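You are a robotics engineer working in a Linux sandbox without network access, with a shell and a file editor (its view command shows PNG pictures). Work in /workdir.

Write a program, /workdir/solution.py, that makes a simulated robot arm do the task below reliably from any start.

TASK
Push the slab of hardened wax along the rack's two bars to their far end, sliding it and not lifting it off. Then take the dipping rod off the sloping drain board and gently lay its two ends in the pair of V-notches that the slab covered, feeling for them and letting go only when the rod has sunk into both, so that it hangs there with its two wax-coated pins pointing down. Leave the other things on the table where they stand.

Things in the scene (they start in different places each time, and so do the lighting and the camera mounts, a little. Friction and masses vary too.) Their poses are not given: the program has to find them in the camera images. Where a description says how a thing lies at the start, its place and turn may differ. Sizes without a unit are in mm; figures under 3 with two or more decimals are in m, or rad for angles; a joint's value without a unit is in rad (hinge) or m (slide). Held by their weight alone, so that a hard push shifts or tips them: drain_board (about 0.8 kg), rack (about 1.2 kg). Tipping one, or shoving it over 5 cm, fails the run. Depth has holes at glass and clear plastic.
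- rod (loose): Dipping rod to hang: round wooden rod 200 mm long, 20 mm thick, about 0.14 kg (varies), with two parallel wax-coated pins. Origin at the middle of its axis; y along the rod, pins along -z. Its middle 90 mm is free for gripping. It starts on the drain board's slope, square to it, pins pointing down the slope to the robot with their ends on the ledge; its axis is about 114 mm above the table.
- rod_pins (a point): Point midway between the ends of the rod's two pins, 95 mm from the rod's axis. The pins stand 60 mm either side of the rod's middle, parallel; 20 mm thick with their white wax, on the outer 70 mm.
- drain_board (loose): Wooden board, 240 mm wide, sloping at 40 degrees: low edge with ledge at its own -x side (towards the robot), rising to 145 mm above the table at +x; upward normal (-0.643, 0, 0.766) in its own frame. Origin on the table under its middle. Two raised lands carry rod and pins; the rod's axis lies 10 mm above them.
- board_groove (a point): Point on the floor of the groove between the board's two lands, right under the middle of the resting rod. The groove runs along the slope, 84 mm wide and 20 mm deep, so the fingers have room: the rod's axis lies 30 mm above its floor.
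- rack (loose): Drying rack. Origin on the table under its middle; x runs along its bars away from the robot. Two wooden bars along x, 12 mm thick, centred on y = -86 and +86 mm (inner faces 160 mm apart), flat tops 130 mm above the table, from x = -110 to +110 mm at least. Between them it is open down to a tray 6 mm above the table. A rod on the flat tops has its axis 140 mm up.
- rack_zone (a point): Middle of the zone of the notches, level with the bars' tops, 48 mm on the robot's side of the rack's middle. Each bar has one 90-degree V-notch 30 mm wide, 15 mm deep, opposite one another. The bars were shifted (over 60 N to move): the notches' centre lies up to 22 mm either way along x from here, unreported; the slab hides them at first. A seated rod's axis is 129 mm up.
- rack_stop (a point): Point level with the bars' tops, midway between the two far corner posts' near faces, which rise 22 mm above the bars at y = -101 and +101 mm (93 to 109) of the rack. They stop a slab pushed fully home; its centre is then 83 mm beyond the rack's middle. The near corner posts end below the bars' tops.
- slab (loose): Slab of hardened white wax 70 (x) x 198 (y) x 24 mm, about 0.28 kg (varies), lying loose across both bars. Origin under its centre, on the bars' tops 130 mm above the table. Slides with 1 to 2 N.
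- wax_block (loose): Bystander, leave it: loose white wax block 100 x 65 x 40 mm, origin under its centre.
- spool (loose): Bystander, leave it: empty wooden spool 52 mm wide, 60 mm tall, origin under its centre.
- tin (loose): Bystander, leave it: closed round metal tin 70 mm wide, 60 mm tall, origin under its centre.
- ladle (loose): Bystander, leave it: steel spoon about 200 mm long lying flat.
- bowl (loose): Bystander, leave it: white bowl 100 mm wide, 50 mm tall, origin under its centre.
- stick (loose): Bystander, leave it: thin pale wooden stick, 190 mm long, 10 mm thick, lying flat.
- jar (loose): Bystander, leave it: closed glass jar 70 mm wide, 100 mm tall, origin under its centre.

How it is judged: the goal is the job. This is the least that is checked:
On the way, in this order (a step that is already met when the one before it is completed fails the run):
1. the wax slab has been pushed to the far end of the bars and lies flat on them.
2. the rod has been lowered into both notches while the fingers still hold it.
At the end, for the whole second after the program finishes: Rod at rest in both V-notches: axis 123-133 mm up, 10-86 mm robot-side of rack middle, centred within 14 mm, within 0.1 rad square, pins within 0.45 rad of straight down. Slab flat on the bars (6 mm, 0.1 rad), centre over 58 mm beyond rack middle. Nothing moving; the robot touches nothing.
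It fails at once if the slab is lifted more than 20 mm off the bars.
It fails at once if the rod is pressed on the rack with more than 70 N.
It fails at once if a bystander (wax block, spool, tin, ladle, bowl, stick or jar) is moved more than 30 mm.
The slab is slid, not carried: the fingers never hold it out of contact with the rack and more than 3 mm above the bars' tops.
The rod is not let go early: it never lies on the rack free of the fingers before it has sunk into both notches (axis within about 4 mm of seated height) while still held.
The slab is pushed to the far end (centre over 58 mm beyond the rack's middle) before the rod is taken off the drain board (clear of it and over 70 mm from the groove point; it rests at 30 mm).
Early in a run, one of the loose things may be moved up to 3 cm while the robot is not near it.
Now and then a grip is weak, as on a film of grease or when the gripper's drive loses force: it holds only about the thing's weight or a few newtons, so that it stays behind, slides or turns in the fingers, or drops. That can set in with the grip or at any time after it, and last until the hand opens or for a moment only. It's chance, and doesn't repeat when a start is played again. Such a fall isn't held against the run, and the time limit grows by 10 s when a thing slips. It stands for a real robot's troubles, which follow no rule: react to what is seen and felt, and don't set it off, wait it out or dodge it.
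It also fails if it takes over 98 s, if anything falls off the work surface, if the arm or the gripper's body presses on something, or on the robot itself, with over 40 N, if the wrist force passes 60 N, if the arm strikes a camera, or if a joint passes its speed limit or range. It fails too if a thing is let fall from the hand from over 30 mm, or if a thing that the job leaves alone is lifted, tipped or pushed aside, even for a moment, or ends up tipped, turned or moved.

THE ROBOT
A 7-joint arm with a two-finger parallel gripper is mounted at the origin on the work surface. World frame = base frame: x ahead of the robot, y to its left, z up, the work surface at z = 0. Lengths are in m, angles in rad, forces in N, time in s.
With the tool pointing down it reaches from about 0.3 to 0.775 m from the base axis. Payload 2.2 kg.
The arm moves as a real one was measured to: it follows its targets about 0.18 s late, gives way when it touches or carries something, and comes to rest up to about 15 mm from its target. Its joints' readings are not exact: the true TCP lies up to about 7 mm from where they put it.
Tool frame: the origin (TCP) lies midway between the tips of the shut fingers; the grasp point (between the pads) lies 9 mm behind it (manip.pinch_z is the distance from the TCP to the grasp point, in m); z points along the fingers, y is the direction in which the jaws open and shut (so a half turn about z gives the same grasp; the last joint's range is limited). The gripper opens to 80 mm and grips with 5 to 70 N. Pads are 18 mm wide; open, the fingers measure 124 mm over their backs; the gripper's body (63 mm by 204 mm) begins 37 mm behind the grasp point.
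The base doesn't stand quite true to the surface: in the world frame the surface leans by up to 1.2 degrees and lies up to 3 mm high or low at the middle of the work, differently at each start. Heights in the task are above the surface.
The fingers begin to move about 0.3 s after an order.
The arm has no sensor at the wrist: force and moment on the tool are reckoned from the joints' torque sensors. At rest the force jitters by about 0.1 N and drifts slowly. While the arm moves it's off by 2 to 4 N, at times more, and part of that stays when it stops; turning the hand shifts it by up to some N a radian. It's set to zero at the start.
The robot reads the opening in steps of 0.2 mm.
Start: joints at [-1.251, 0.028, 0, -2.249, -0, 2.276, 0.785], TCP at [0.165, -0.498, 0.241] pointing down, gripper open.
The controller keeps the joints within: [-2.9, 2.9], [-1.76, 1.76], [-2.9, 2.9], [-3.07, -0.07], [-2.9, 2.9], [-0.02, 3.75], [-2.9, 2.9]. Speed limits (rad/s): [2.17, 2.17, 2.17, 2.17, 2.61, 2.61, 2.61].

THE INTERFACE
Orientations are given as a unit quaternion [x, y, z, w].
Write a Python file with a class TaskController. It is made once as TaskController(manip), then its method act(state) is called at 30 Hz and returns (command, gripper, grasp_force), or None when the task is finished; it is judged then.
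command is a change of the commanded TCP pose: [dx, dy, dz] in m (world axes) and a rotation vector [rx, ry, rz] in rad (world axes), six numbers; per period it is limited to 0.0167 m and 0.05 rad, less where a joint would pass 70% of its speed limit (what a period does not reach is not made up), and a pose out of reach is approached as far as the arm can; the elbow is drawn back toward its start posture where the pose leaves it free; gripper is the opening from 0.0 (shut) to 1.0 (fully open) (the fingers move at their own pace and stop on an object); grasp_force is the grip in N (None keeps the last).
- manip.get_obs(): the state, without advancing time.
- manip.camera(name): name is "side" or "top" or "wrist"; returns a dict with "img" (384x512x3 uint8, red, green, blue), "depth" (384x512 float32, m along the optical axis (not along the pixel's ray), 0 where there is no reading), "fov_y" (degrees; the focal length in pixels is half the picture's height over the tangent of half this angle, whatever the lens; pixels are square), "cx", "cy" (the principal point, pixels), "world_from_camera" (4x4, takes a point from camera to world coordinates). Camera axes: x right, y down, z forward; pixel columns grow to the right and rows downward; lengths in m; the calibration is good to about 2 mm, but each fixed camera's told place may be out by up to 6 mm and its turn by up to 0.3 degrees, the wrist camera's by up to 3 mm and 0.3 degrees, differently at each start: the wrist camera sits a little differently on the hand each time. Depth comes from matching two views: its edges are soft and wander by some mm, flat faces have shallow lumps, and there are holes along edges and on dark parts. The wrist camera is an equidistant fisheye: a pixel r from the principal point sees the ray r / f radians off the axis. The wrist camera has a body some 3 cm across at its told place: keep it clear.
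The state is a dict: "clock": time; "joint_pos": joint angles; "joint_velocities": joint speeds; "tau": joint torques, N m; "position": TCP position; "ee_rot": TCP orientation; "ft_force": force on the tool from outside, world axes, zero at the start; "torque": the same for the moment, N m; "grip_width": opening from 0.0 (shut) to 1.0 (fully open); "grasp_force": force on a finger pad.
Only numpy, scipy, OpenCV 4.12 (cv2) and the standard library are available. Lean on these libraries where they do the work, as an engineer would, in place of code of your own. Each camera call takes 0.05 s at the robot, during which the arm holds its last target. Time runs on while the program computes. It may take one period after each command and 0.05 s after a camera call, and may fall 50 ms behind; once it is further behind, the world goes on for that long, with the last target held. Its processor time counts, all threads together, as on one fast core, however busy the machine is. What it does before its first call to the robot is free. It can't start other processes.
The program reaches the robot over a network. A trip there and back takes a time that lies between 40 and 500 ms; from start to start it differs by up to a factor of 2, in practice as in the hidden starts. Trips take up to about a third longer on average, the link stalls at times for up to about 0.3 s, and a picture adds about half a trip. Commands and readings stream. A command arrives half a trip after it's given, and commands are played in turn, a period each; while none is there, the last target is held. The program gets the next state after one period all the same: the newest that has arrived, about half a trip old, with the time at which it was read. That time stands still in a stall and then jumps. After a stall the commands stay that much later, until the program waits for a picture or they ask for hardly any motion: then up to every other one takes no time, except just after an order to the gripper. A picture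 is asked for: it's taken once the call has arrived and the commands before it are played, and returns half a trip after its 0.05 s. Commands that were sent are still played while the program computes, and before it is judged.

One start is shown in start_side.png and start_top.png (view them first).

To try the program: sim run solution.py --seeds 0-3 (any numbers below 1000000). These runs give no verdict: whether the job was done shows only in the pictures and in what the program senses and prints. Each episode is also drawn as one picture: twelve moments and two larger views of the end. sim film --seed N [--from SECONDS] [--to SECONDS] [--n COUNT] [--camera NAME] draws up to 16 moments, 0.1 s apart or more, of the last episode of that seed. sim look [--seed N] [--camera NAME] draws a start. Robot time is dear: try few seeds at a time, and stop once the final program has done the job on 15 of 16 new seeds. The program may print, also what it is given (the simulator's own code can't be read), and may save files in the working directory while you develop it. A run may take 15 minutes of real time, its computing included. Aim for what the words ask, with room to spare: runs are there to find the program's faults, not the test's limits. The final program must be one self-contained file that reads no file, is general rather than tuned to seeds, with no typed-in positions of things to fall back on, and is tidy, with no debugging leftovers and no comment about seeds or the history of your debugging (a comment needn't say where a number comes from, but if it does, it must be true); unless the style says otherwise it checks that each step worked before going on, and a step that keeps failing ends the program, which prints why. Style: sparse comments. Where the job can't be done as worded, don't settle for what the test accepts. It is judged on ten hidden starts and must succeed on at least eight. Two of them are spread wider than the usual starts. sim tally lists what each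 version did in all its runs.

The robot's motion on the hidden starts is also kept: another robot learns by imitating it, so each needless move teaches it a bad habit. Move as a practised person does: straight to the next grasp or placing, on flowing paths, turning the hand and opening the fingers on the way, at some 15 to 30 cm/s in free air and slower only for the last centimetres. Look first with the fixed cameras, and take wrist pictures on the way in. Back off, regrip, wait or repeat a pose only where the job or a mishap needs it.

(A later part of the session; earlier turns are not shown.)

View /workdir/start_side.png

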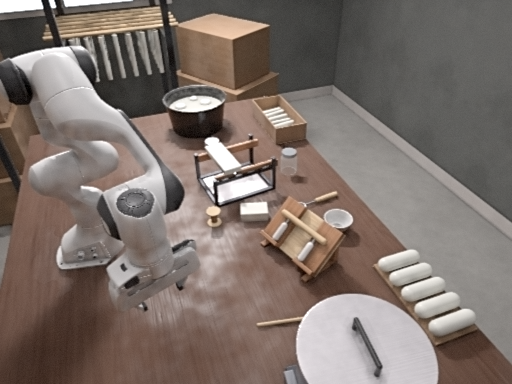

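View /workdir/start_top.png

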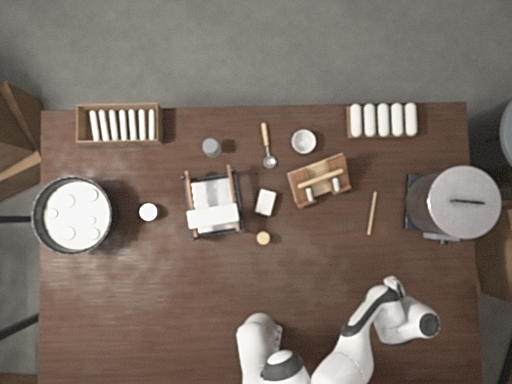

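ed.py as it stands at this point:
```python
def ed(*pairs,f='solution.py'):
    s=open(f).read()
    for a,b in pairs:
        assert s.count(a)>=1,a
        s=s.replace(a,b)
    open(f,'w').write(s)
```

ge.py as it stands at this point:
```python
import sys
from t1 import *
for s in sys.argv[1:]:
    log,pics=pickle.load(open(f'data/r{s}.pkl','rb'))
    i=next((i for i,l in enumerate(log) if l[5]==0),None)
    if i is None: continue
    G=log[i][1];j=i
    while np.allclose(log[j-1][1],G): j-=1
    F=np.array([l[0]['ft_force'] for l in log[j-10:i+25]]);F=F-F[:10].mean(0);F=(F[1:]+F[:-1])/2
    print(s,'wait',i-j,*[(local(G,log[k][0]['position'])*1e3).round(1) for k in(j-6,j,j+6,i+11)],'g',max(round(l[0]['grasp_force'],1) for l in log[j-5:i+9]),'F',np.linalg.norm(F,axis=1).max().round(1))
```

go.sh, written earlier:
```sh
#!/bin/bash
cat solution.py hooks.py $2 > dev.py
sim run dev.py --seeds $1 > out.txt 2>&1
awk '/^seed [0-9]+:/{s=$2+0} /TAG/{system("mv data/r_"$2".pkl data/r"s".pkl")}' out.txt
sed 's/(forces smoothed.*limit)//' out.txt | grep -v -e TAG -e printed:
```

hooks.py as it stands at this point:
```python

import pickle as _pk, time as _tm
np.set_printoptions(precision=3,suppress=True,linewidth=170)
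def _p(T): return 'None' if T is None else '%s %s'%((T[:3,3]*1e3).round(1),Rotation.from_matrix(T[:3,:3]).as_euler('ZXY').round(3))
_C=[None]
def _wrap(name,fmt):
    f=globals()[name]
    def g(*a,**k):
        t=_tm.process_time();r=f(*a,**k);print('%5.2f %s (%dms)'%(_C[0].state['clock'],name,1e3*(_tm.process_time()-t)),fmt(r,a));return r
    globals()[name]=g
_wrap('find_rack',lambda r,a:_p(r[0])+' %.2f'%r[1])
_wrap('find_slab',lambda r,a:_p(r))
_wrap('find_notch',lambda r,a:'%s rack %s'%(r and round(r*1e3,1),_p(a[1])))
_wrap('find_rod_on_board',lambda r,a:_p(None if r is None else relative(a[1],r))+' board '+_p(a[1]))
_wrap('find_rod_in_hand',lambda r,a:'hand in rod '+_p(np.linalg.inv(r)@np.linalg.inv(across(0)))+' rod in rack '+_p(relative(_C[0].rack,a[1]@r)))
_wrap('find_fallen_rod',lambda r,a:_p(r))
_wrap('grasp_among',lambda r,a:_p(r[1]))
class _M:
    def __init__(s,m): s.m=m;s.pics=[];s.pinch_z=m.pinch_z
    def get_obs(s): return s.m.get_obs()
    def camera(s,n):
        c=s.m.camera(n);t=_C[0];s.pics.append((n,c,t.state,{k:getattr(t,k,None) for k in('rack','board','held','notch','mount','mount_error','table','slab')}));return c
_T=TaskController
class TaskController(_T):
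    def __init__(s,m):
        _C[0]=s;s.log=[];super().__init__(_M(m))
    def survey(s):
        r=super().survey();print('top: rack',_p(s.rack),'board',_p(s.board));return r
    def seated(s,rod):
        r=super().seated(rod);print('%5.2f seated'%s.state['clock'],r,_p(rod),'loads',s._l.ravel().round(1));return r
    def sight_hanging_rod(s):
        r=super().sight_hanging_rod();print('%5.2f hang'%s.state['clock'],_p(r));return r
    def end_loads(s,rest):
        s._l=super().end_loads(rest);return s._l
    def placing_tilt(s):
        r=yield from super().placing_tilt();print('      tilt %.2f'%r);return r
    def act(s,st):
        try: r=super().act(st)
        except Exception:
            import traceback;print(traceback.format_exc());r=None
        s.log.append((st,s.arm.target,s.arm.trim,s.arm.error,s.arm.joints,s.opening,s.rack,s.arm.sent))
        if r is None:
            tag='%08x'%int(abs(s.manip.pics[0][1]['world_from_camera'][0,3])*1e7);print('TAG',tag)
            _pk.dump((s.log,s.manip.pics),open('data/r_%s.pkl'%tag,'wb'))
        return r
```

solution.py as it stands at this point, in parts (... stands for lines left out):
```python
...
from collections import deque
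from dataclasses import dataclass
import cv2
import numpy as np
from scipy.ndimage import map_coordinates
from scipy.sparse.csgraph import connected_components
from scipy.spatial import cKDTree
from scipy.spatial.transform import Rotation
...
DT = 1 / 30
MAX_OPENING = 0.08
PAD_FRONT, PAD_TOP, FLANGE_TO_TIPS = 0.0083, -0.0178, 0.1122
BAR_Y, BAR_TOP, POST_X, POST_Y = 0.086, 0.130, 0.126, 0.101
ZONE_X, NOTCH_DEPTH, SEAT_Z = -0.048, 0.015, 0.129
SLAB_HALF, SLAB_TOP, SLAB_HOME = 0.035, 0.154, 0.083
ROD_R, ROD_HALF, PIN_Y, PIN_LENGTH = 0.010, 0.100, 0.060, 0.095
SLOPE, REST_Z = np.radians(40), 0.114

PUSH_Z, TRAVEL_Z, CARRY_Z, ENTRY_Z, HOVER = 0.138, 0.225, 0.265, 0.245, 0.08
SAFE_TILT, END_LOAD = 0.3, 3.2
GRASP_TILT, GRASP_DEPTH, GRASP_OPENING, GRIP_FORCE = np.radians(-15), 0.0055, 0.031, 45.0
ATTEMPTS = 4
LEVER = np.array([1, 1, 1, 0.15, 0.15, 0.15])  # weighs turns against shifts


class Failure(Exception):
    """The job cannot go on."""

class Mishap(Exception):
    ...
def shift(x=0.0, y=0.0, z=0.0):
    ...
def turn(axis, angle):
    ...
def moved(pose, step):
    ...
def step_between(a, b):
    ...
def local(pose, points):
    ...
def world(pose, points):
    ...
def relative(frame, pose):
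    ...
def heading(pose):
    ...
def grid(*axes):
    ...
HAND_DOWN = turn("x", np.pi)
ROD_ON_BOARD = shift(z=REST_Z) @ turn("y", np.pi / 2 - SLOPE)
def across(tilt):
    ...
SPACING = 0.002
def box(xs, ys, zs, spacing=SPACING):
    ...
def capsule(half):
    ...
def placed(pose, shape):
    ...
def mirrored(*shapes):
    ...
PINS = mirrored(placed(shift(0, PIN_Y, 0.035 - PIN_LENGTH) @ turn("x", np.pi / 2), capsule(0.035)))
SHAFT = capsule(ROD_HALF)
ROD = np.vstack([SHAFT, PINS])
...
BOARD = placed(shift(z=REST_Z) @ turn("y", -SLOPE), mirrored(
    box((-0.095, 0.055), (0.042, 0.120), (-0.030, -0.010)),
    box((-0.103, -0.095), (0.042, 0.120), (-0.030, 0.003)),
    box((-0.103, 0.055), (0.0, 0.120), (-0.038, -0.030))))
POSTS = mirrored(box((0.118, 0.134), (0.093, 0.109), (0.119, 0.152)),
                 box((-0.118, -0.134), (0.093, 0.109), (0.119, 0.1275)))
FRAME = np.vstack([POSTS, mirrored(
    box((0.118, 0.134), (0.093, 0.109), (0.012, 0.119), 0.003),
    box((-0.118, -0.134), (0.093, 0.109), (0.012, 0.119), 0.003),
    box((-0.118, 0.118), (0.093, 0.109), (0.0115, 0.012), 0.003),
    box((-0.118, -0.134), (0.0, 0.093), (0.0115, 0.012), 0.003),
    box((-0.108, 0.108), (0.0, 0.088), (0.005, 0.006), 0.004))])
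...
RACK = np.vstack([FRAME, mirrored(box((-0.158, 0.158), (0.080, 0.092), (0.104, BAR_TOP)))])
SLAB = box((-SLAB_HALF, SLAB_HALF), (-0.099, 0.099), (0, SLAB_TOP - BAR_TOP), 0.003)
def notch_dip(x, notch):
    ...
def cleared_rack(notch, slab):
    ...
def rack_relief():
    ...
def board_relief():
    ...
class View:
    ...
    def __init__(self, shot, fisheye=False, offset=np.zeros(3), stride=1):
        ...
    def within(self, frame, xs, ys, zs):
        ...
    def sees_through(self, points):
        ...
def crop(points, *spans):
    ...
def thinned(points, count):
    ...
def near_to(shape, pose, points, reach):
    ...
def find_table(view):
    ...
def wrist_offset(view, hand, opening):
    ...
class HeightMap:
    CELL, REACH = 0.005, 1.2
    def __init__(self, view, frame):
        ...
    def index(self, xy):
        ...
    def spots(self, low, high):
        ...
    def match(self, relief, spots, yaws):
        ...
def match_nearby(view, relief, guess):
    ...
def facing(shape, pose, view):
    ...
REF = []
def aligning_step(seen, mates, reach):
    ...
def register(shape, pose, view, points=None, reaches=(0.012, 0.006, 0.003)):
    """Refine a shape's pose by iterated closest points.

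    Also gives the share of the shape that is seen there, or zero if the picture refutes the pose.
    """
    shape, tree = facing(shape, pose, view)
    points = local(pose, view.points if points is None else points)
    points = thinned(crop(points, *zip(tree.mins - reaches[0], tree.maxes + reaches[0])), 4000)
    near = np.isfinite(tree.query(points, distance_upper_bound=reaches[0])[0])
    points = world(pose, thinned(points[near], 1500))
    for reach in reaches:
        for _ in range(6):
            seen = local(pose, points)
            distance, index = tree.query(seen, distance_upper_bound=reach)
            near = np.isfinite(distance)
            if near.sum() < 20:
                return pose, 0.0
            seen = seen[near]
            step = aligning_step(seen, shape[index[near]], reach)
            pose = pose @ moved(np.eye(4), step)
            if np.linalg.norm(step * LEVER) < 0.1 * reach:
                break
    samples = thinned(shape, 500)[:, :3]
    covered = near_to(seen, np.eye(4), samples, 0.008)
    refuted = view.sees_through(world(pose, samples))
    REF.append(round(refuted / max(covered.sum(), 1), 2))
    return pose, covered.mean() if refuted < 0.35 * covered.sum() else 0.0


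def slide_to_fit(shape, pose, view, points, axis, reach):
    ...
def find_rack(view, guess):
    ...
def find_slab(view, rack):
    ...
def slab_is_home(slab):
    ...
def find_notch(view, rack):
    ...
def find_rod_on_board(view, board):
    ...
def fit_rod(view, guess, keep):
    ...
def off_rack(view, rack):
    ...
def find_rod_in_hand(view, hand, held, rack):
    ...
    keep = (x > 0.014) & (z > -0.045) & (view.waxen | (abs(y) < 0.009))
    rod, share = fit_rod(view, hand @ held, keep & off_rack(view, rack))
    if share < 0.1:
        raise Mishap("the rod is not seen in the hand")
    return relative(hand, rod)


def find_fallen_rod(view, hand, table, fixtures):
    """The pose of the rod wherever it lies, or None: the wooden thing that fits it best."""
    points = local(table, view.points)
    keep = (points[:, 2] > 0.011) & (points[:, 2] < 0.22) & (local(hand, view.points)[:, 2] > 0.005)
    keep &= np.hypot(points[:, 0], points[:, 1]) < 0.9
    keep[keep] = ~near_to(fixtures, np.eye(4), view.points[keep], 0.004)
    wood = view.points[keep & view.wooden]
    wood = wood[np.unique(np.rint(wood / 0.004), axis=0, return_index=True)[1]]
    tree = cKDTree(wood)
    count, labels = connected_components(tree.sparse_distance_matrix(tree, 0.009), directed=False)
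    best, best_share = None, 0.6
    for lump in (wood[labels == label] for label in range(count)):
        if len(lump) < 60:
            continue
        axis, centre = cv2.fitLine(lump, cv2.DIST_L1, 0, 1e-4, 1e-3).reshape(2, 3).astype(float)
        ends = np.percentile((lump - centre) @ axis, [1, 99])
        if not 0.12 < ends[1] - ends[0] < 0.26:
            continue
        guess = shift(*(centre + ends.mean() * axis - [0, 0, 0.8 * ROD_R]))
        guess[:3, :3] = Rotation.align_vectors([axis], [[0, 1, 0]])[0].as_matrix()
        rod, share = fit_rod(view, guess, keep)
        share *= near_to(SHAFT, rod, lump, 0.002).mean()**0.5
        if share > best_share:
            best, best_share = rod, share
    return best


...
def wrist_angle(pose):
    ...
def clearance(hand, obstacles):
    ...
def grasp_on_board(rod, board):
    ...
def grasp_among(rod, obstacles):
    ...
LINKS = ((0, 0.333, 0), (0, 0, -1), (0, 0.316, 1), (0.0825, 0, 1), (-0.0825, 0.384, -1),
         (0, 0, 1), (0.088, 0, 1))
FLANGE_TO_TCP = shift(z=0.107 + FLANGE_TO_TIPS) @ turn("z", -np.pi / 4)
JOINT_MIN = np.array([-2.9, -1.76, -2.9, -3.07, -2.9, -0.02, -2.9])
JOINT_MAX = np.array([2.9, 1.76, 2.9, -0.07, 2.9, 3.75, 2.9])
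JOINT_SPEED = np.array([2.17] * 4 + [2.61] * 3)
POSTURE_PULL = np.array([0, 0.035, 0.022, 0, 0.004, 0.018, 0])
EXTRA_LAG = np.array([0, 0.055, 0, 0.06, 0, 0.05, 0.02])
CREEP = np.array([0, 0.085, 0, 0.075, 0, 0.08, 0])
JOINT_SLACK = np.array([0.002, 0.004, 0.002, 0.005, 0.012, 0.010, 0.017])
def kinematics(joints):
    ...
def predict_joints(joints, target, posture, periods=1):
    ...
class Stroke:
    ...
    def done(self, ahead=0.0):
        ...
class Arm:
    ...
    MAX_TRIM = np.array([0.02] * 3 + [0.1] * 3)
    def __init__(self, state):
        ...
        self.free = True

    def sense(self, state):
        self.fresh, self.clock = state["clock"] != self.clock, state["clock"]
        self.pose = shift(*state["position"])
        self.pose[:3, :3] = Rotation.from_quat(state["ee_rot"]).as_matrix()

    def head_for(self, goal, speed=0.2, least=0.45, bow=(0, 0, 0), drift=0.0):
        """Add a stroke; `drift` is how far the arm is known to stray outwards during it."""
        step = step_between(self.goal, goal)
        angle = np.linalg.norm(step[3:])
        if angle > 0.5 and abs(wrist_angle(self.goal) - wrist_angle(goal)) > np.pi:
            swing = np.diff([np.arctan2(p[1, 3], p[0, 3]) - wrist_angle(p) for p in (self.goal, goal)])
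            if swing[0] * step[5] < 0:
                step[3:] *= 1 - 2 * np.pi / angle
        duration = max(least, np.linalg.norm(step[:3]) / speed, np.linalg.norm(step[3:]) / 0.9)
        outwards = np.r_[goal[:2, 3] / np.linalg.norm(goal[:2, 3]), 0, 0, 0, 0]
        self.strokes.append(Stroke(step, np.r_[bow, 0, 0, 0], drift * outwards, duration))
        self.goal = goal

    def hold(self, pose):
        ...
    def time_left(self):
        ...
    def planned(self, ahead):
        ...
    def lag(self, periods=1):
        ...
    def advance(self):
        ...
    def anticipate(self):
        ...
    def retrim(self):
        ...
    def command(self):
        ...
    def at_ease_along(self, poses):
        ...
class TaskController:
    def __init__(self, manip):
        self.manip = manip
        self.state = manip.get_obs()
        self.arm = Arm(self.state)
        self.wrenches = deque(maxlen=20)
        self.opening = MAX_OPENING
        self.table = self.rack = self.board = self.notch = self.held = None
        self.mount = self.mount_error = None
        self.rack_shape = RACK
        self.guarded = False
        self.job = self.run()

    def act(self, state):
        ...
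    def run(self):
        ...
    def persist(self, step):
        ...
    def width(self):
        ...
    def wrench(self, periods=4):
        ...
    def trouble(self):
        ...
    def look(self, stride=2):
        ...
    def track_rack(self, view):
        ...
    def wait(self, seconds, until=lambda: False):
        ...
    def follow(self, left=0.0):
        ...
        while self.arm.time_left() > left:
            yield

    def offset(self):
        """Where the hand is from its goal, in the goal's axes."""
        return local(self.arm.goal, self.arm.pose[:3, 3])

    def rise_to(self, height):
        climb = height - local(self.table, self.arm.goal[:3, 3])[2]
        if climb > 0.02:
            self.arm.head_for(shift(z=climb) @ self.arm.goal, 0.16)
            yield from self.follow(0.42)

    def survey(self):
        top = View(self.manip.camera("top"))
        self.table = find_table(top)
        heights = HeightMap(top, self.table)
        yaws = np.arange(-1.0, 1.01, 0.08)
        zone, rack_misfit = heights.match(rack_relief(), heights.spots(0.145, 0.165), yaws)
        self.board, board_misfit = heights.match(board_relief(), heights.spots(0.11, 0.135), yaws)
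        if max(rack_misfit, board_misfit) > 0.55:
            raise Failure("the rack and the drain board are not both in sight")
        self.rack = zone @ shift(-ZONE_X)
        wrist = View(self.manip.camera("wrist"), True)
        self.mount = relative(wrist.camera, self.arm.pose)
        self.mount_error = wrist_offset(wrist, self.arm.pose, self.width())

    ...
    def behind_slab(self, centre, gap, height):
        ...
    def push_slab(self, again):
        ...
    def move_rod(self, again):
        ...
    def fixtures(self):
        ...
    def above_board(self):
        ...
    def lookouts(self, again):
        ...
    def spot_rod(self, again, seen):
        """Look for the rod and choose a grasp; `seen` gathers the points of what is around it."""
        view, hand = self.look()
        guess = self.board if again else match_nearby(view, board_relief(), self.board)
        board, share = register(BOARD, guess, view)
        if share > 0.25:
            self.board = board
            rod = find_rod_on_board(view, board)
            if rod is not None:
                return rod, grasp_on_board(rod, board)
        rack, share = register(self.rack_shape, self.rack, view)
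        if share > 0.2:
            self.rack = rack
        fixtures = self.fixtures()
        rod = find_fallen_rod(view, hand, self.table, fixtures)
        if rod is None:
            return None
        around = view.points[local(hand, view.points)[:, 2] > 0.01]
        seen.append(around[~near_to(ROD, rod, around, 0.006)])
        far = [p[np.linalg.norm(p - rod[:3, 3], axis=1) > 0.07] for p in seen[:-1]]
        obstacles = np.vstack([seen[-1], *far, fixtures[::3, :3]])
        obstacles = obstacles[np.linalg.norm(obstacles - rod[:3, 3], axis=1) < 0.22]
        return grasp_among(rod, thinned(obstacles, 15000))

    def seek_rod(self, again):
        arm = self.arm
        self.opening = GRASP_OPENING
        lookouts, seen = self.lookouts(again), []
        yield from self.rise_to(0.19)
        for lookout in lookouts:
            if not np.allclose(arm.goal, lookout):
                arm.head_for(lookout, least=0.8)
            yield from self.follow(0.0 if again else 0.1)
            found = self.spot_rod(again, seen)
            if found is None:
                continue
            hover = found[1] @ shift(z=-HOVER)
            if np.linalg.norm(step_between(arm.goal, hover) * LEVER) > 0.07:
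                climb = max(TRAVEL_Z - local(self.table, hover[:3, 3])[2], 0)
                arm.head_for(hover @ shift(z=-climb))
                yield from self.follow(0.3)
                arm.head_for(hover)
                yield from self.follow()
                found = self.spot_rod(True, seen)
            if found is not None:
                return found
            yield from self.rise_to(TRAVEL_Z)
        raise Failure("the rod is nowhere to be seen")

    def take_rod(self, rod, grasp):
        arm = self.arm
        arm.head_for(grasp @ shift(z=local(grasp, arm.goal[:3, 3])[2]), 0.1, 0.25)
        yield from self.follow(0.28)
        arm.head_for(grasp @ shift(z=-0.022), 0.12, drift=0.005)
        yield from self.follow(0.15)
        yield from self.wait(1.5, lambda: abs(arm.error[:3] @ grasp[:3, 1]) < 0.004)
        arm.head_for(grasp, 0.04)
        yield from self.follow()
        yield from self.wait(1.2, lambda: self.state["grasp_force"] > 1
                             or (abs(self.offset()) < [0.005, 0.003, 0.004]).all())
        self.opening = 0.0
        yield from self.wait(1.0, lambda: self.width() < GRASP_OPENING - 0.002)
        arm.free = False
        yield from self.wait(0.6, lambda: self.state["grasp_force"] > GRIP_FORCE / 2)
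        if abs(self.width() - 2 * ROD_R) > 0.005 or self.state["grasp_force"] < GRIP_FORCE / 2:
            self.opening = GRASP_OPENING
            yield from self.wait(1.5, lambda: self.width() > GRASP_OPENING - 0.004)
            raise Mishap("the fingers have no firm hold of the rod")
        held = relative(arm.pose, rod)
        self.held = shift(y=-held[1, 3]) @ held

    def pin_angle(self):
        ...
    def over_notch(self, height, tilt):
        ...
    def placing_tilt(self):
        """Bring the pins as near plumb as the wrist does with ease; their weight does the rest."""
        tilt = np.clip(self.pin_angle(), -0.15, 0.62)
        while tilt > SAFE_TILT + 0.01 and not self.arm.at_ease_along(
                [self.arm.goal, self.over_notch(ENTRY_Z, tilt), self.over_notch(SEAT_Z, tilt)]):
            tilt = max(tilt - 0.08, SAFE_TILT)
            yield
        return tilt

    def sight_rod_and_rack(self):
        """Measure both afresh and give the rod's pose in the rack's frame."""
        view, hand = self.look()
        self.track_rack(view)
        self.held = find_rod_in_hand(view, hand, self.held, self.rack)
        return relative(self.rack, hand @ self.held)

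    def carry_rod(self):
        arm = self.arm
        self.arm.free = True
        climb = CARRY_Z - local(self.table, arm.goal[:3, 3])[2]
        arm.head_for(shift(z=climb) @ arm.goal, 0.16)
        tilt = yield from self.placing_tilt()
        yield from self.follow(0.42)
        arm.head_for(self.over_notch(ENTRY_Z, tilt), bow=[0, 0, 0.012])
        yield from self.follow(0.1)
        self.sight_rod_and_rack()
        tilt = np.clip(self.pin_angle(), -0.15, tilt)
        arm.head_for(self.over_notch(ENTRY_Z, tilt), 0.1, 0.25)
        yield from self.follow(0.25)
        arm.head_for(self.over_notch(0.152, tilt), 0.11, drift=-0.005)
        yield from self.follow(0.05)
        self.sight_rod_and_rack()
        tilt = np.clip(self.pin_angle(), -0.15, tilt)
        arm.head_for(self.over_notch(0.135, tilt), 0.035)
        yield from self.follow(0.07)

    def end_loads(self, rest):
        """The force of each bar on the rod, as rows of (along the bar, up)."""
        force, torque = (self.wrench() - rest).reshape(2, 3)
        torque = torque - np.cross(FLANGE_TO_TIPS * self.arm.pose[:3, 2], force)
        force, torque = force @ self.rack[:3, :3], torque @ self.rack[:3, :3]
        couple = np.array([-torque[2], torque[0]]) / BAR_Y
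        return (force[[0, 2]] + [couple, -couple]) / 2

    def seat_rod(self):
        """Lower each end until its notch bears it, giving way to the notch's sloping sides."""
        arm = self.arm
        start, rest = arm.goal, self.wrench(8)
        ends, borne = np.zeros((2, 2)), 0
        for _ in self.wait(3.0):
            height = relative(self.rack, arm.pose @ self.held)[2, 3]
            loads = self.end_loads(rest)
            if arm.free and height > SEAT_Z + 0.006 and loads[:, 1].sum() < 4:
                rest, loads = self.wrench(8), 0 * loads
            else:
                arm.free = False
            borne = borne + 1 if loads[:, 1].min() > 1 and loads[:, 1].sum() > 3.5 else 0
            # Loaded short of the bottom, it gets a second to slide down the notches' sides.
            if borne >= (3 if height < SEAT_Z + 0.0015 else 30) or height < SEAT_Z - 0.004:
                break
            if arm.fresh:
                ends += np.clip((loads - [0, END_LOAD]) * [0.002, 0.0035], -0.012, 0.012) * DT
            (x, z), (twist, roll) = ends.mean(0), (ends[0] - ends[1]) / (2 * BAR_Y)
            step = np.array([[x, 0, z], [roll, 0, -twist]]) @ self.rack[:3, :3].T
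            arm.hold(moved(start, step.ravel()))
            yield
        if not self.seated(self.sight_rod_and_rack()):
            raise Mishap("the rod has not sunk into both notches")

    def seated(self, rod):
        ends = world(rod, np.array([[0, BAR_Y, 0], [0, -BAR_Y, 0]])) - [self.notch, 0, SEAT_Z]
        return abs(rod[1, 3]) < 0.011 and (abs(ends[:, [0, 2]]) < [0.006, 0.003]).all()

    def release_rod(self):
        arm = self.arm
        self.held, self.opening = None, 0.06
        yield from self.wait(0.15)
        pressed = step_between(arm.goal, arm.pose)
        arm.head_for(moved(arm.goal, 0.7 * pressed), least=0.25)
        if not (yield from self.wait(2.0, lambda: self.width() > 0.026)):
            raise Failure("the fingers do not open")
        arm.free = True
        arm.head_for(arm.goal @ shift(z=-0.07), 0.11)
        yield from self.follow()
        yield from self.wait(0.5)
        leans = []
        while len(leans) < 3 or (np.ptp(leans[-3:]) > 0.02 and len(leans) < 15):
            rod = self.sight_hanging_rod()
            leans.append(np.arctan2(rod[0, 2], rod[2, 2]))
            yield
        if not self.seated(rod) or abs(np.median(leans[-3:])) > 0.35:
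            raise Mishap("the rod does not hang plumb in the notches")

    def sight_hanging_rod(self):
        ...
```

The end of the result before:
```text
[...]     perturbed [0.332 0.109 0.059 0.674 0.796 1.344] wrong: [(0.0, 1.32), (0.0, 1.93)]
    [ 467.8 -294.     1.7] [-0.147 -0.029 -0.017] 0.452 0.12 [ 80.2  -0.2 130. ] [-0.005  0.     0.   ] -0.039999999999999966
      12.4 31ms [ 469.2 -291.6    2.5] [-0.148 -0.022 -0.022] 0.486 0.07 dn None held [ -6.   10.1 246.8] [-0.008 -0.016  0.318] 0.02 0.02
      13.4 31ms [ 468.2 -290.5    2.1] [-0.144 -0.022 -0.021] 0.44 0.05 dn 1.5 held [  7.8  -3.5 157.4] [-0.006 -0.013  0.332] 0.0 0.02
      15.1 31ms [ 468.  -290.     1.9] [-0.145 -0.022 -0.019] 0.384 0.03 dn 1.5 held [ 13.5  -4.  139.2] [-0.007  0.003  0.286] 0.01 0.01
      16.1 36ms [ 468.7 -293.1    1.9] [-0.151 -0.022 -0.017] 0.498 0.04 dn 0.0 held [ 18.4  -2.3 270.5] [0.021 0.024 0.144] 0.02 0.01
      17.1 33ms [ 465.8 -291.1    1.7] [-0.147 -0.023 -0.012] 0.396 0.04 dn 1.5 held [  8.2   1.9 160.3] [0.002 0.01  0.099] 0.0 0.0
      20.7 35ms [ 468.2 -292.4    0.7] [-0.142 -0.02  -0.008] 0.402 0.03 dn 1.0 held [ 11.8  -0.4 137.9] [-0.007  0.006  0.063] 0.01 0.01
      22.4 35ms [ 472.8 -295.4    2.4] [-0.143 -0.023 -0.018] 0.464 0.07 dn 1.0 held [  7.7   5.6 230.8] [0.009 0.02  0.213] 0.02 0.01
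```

```bash
cd /workdir; python3 - <<'E'
from ed import ed
s=open('solution.py').read()
def between(a,b): return s[s.index(a):s.index(b)] if b else s[s.index(a):]
ed(('    REF.append(round(refuted / max(covered.sum(), 1), 2))\n',''),('REF = []\n',''),('0.35 * covered','0.6 * covered'),
('drift=0.0):','drift=(0, 0)):'),('is known to stray outwards during it','tends to stray outwards and up during it'),
('''        outwards = np.r_[goal[:2, 3] / np.linalg.norm(goal[:2, 3]), 0, 0, 0, 0]
''','''        stray = np.r_[drift[0] * goal[:2, 3] / np.linalg.norm(goal[:2, 3]), drift[1], 0, 0, 0]
'''),('drift * outwards','stray'),('drift=0.005)','drift=(0.005, -0.003))'),('drift=-0.005)','drift=(-0.005, 0))'),
('''        self.held = find_rod_in_hand(view, hand, self.held, self.rack)
''','''        self.notch = find_notch(view, self.rack) or self.notch
        self.held = find_rod_in_hand(view, hand, self.held, self.rack)
        self.tilt = np.clip(self.pin_angle(), MIN_TILT, self.tilt)
'''),
('SAFE_TILT, END_LOAD = 0.3, 3.2','MIN_TILT, SAFE_TILT, MAX_TILT, END_LOAD = -0.15, 0.3, 0.62, 3.2'),
('np.clip(self.pin_angle(), -0.15, 0.62)','np.clip(self.pin_angle(), MIN_TILT, MAX_TILT)'),
('self.notch = self.held = None','self.notch = self.held = self.tilt = None'),
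(between('    def carry_rod','    def end_loads'),'''    def carry_rod(self):
        arm = self.arm
        arm.free = True
        climb = CARRY_Z - local(self.table, arm.goal[:3, 3])[2]
        arm.head_for(shift(z=climb) @ arm.goal, 0.16)
        self.tilt = yield from self.placing_tilt()
        yield from self.follow(0.42)
        arm.head_for(self.over_notch(ENTRY_Z, self.tilt), bow=(0, 0, 0.012))
        yield from self.follow(0.1)
        self.sight_rod_and_rack()
        arm.head_for(self.over_notch(ENTRY_Z, self.tilt), 0.1, 0.25)
        yield from self.follow(0.25)
        arm.head_for(self.over_notch(0.152, self.tilt), 0.11, drift=(-0.005, 0))
        yield from self.follow(0.05)
        self.sight_rod_and_rack()

''') if 0 else ('ATTEMPTS = 4','ATTEMPTS = 4'))
s=open('solution.py').read()
ed((between('    def carry_rod','    def end_loads'),'''    def carry_rod(self):
        arm = self.arm
        arm.free = True
        arm.head_for(shift(z=CARRY_Z - self.height(arm.goal)) @ arm.goal, 0.16)
        self.tilt = yield from self.placing_tilt()
        yield from self.follow(0.42)
        arm.head_for(self.over_notch(ENTRY_Z, self.tilt), bow=(0, 0, 0.012))
        yield from self.follow(0.1)
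        self.sight_rod_and_rack()
        arm.head_for(self.over_notch(ENTRY_Z, self.tilt), 0.1, 0.25)
        yield from self.follow(0.25)
        arm.head_for(self.over_notch(0.152, self.tilt), 0.11, drift=(-0.005, 0))
        yield from self.follow(0.05)
        self.sight_rod_and_rack()

'''),
(between('    def seat_rod','    def release_rod'),'''    def feel_for_notches(self):
        """Lower each end until its notch bears it, giving way to the notch's sloping sides."""
        arm = self.arm
        start, rest = arm.goal, self.wrench(8)
        ends, heights, borne = np.zeros((2, 2)), deque([1.0], 6), 0
        for _ in self.wait(3.5):
            if arm.fresh:
                height = self.height(arm.pose @ self.held)
                heights.append(height)
                loads = self.end_loads(rest)
                sinking = heights[0] - height > 0.0004 and loads[:, 1].sum() < 4
                arm.free &= height > (SEAT_Z + 0.005 if sinking else BAR_TOP + ROD_R + 0.002)
                if arm.free:
                    rest, loads = self.wrench(8), 0 * loads
                borne = borne + 1 if loads[:, 1].min() > 1 and loads[:, 1].sum() > 3.5 else 0
                # Loaded short of the bottom, it gets a moment to slide down the notches' sides.
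                if borne >= (3 if height < SEAT_Z + 0.0015 else 20):
                    break
                if height < SEAT_Z - 0.004 or height > self.height(arm.goal @ self.held) + 0.014:
                    if not arm.free or heights[0] - height < 0.0001:
                        break
                ends += np.clip((loads - [0, END_LOAD]) * [0.002, 0.004], -0.013, 0.013) * DT
                (x, z), (twist, roll) = ends.mean(0), (ends[0] - ends[1]) / (2 * BAR_Y)
                step = np.array([[x, 0, z], [roll, 0, -twist]]) @ self.rack[:3, :3].T
                arm.hold(moved(start, step.ravel()))
            yield
        arm.free = False

    def seat_rod(self):
        arm = self.arm
        for attempt, probe in enumerate((0, 0, 0.012, -0.012)):
            along = shift(*probe * self.rack[:3, 0])
            if attempt:
                arm.head_for(shift(z=0.147 - self.height(arm.goal @ self.held)) @ arm.goal, 0.05)
                yield from self.follow(0.1)
                arm.head_for(along @ self.over_notch(0.147, self.tilt), 0.05)
                yield from self.follow(0.1)
            arm.free = True
            arm.head_for(along @ self.over_notch(0.135, self.tilt), 0.035)
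            yield from self.follow(0.05)
            yield from self.feel_for_notches()
            rod = self.sight_rod_and_rack()
            if self.seated(rod):
                self.notch = rod[0, 3]
                return
        raise Mishap("the rod does not sink into both notches")

    @staticmethod
    def seated(rod):
        ends = world(rod, np.array([[0, BAR_Y, 0], [0, -BAR_Y, 0]]))
        return abs(rod[1, 3]) < 0.009 and (abs(ends[:, 2] - SEAT_Z) < 0.003).all()

'''),
('''                if height < SEAT_Z - 0.004 or height > self.height(arm.goal @ self.held) + 0.014:
                    if not arm.free or heights[0] - height < 0.0001:
                        break
''','''                press = height - self.height(arm.goal @ self.held)
                if height < SEAT_Z - 0.004 or press > (0.025 if arm.free else 0.014):
                    break
'''),
('''    def rise_to(''','''    def height(self, pose):
        return local(self.rack, pose[:3, 3])[2]

    def rise_to('''),
('local(self.table, arm.goal[:3, 3])[2]','self.height(arm.goal)') if 0 else ('local(self.table, self.arm.goal[:3, 3])[2]','self.height(self.arm.goal)'),
('local(self.table, hover[:3, 3])[2]','self.height(hover)'),
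('view, hand, self.table, fixtures','view, hand, fixtures'),('view, hand, table, fixtures','view, hand, fixtures'),('local(table, view.points)','local(find_table(view), view.points)'),
('''        self.table = find_table(top)
        heights = HeightMap(top, self.table)''','''        heights = HeightMap(top, find_table(top))'''),('self.table = self.rack','self.rack'),
("if not self.seated(rod) or abs","if not self.seated(rod, 0.013) or abs"),("def seated(rod):","def seated(rod, aside=0.009):"),("abs(rod[1, 3]) < 0.009 and","abs(rod[1, 3]) < aside and"))
ed(("def seated(s,rod):","def seated(s,rod,*a):"),("super().seated(rod)","super().seated(rod,*a)"),("_wrap('find_notch',lambda r,a:'%s rack %s'%(r and round(r*1e3,1),_p(a[1])))","_wrap('find_notch',lambda r,a:'%s rack %s'%(r and round(r*1e3,1),_p(a[1])))"),f='hooks.py')
E
./go.sh 6-11 | grep -v -e top: -e drawn; python3 ge.py 6 7 8 9 10 11
```

```text
seed 6: ran (3.8 s)
  peaks : {'wrist_N': 2.18, 'joint_speed': 0.26}
    Traceback (most recent call last):
      File "/workdir/dev.py", line 1116, in act
        try: r=super().act(st)
               ~~~~~~~~~~~^^^^
      File "/workdir/dev.py", line 719, in act
        next(self.job)
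        ~~~~^^^^^^^^^^
      File "/workdir/dev.py", line 729, in run
        yield from self.persist(self.push_slab)
      File "/workdir/dev.py", line 737, in persist
        return (yield from step(attempt > 0))
                ^^^^^^^^^^^^^^^^^^^^^^^^^^^^
      File "/workdir/dev.py", line 827, in push_slab
        self.rack = find_rack(view, self.rack)
                    ~~~~~~~~~^^^^^^^^^^^^^^^^^
      File "/workdir/dev.py", line 1087, in g
        t=_tm.process_time();r=f(*a,**k);print('%5.2f %s (%dms)'%(_C[0].state['clock'],name,1e3*(_tm.process_time()-t)),fmt(r,a));return r
                                                                                                                        ~~~^^^^^
      File "/workdir/dev.py", line 1089, in <lambda>
        _wrap('find_rack',lambda r,a:_p(r[0])+' %.2f'%r[1])
                                     ~~^^^^^^
      File "/workdir/dev.py", line 1082, in _p
        def _p(T): return 'None' if T is None else '%s %s'%((T[:3,3]*1e3).round(1),Rotation.from_matrix(T[:3,:3]).as_euler('ZXY').round(3))
                                                             ~^^^^^^
    IndexError: too many indices for array: array is 1-dimensional, but 2 were indexed
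    
seed 7: ran (5.42 s)
  peaks : {'wrist_N': 0.66, 'joint_speed': 0.3}
    Traceback (most recent call last):
      File "/workdir/dev.py", line 1116, in act
        try: r=super().act(st)
               ~~~~~~~~~~~^^^^
      File "/workdir/dev.py", line 719, in act
        next(self.job)
        ~~~~^^^^^^^^^^
      File "/workdir/dev.py", line 729, in run
        yield from self.persist(self.push_slab)
      File "/workdir/dev.py", line 737, in persist
        return (yield from step(attempt > 0))
                ^^^^^^^^^^^^^^^^^^^^^^^^^^^^
      File "/workdir/dev.py", line 827, in push_slab
        self.rack = find_rack(view, self.rack)
                    ~~~~~~~~~^^^^^^^^^^^^^^^^^
      File "/workdir/dev.py", line 1087, in g
        t=_tm.process_time();r=f(*a,**k);print('%5.2f %s (%dms)'%(_C[0].state['clock'],name,1e3*(_tm.process_time()-t)),fmt(r,a));return r
                                                                                                                        ~~~^^^^^
      File "/workdir/dev.py", line 1089, in <lambda>
        _wrap('find_rack',lambda r,a:_p(r[0])+' %.2f'%r[1])
                                     ~~^^^^^^
      File "/workdir/dev.py", line 1082, in _p
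        def _p(T): return 'None' if T is None else '%s %s'%((T[:3,3]*1e3).round(1),Rotation.from_matrix(T[:3,:3]).as_euler('ZXY').round(3))
                                                             ~^^^^^^
    IndexError: too many indices for array: array is 1-dimensional, but 2 were indexed
    
seed 8: ran (3.28 s)
  peaks : {'wrist_N': 1.31, 'joint_speed': 0.24}
    Traceback (most recent call last):
      File "/workdir/dev.py", line 1116, in act
        try: r=super().act(st)
               ~~~~~~~~~~~^^^^
      File "/workdir/dev.py", line 719, in act
        next(self.job)
        ~~~~^^^^^^^^^^
      File "/workdir/dev.py", line 729, in run
        yield from self.persist(self.push_slab)
      File "/workdir/dev.py", line 737, in persist
        return (yield from step(attempt > 0))
                ^^^^^^^^^^^^^^^^^^^^^^^^^^^^
      File "/workdir/dev.py", line 827, in push_slab
        self.rack = find_rack(view, self.rack)
                    ~~~~~~~~~^^^^^^^^^^^^^^^^^
      File "/workdir/dev.py", line 1087, in g
        t=_tm.process_time();r=f(*a,**k);print('%5.2f %s (%dms)'%(_C[0].state['clock'],name,1e3*(_tm.process_time()-t)),fmt(r,a));return r
                                                                                                                        ~~~^^^^^
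      File "/workdir/dev.py", line 1089, in <lambda>
        _wrap('find_rack',lambda r,a:_p(r[0])+' %.2f'%r[1])
                                     ~~^^^^^^
      File "/workdir/dev.py", line 1082, in _p
        def _p(T): return 'None' if T is None else '%s %s'%((T[:3,3]*1e3).round(1),Rotation.from_matrix(T[:3,:3]).as_euler('ZXY').round(3))
                                                             ~^^^^^^
    IndexError: too many indices for array: array is 1-dimensional, but 2 were indexed
    
seed 9: ran (4.68 s)
  peaks : {'wrist_N': 0.77, 'joint_speed': 0.28}
    Traceback (most recent call last):
      File "/workdir/dev.py", line 1116, in act
        try: r=super().act(st)
               ~~~~~~~~~~~^^^^
      File "/workdir/dev.py", line 719, in act
        next(self.job)
        ~~~~^^^^^^^^^^
      File "/workdir/dev.py", line 729, in run
        yield from self.persist(self.push_slab)
      File "/workdir/dev.py", line 737, in persist
        return (yield from step(attempt > 0))
                ^^^^^^^^^^^^^^^^^^^^^^^^^^^^
      File "/workdir/dev.py", line 827, in push_slab
        self.rack = find_rack(view, self.rack)
                    ~~~~~~~~~^^^^^^^^^^^^^^^^^
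      File "/workdir/dev.py", line 1087, in g
        t=_tm.process_time();r=f(*a,**k);print('%5.2f %s (%dms)'%(_C[0].state['clock'],name,1e3*(_tm.process_time()-t)),fmt(r,a));return r
                                                                                                                        ~~~^^^^^
      File "/workdir/dev.py", line 1089, in <lambda>
        _wrap('find_rack',lambda r,a:_p(r[0])+' %.2f'%r[1])
                                     ~~^^^^^^
      File "/workdir/dev.py", line 1082, in _p
        def _p(T): return 'None' if T is None else '%s %s'%((T[:3,3]*1e3).round(1),Rotation.from_matrix(T[:3,:3]).as_euler('ZXY').round(3))
                                                             ~^^^^^^
    IndexError: too many indices for array: array is 1-dimensional, but 2 were indexed
    
seed 10: ran (3.56 s)
  peaks : {'wrist_N': 2.02, 'joint_speed': 0.23}
    Traceback (most recent call last):
      File "/workdir/dev.py", line 1116, in act
        try: r=super().act(st)
               ~~~~~~~~~~~^^^^
      File "/workdir/dev.py", line 719, in act
        next(self.job)
        ~~~~^^^^^^^^^^
      File "/workdir/dev.py", line 729, in run
        yield from self.persist(self.push_slab)
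      File "/workdir/dev.py", line 737, in persist
        return (yield from step(attempt > 0))
                ^^^^^^^^^^^^^^^^^^^^^^^^^^^^
      File "/workdir/dev.py", line 827, in push_slab
        self.rack = find_rack(view, self.rack)
                    ~~~~~~~~~^^^^^^^^^^^^^^^^^
      File "/workdir/dev.py", line 1087, in g
        t=_tm.process_time();r=f(*a,**k);print('%5.2f %s (%dms)'%(_C[0].state['clock'],name,1e3*(_tm.process_time()-t)),fmt(r,a));return r
                                                                                                                        ~~~^^^^^
      File "/workdir/dev.py", line 1089, in <lambda>
        _wrap('find_rack',lambda r,a:_p(r[0])+' %.2f'%r[1])
                                     ~~^^^^^^
      File "/workdir/dev.py", line 1082, in _p
        def _p(T): return 'None' if T is None else '%s %s'%((T[:3,3]*1e3).round(1),Rotation.from_matrix(T[:3,:3]).as_euler('ZXY').round(3))
                                                             ~^^^^^^
    IndexError: too many indices for array: array is 1-dimensional, but 2 were indexed
    
seed 11: ran (3.02 s)
  peaks : {'wrist_N': 1.47, 'joint_speed': 0.22}
    Traceback (most recent call last):
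      File "/workdir/dev.py", line 1116, in act
        try: r=super().act(st)
               ~~~~~~~~~~~^^^^
      File "/workdir/dev.py", line 719, in act
        next(self.job)
        ~~~~^^^^^^^^^^
      File "/workdir/dev.py", line 729, in run
        yield from self.persist(self.push_slab)
      File "/workdir/dev.py", line 737, in persist
        return (yield from step(attempt > 0))
                ^^^^^^^^^^^^^^^^^^^^^^^^^^^^
      File "/workdir/dev.py", line 827, in push_slab
        self.rack = find_rack(view, self.rack)
                    ~~~~~~~~~^^^^^^^^^^^^^^^^^
      File "/workdir/dev.py", line 1087, in g
        t=_tm.process_time();r=f(*a,**k);print('%5.2f %s (%dms)'%(_C[0].state['clock'],name,1e3*(_tm.process_time()-t)),fmt(r,a));return r
                                                                                                                        ~~~^^^^^
      File "/workdir/dev.py", line 1089, in <lambda>
        _wrap('find_rack',lambda r,a:_p(r[0])+' %.2f'%r[1])
                                     ~~^^^^^^
      File "/workdir/dev.py", line 1082, in _p
        def _p(T): return 'None' if T is None else '%s %s'%((T[:3,3]*1e3).round(1),Rotation.from_matrix(T[:3,:3]).as_euler('ZXY').round(3))
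                                                             ~^^^^^^
    IndexError: too many indices for array: array is 1-dimensional, but 2 were indexed
    
6 run
```

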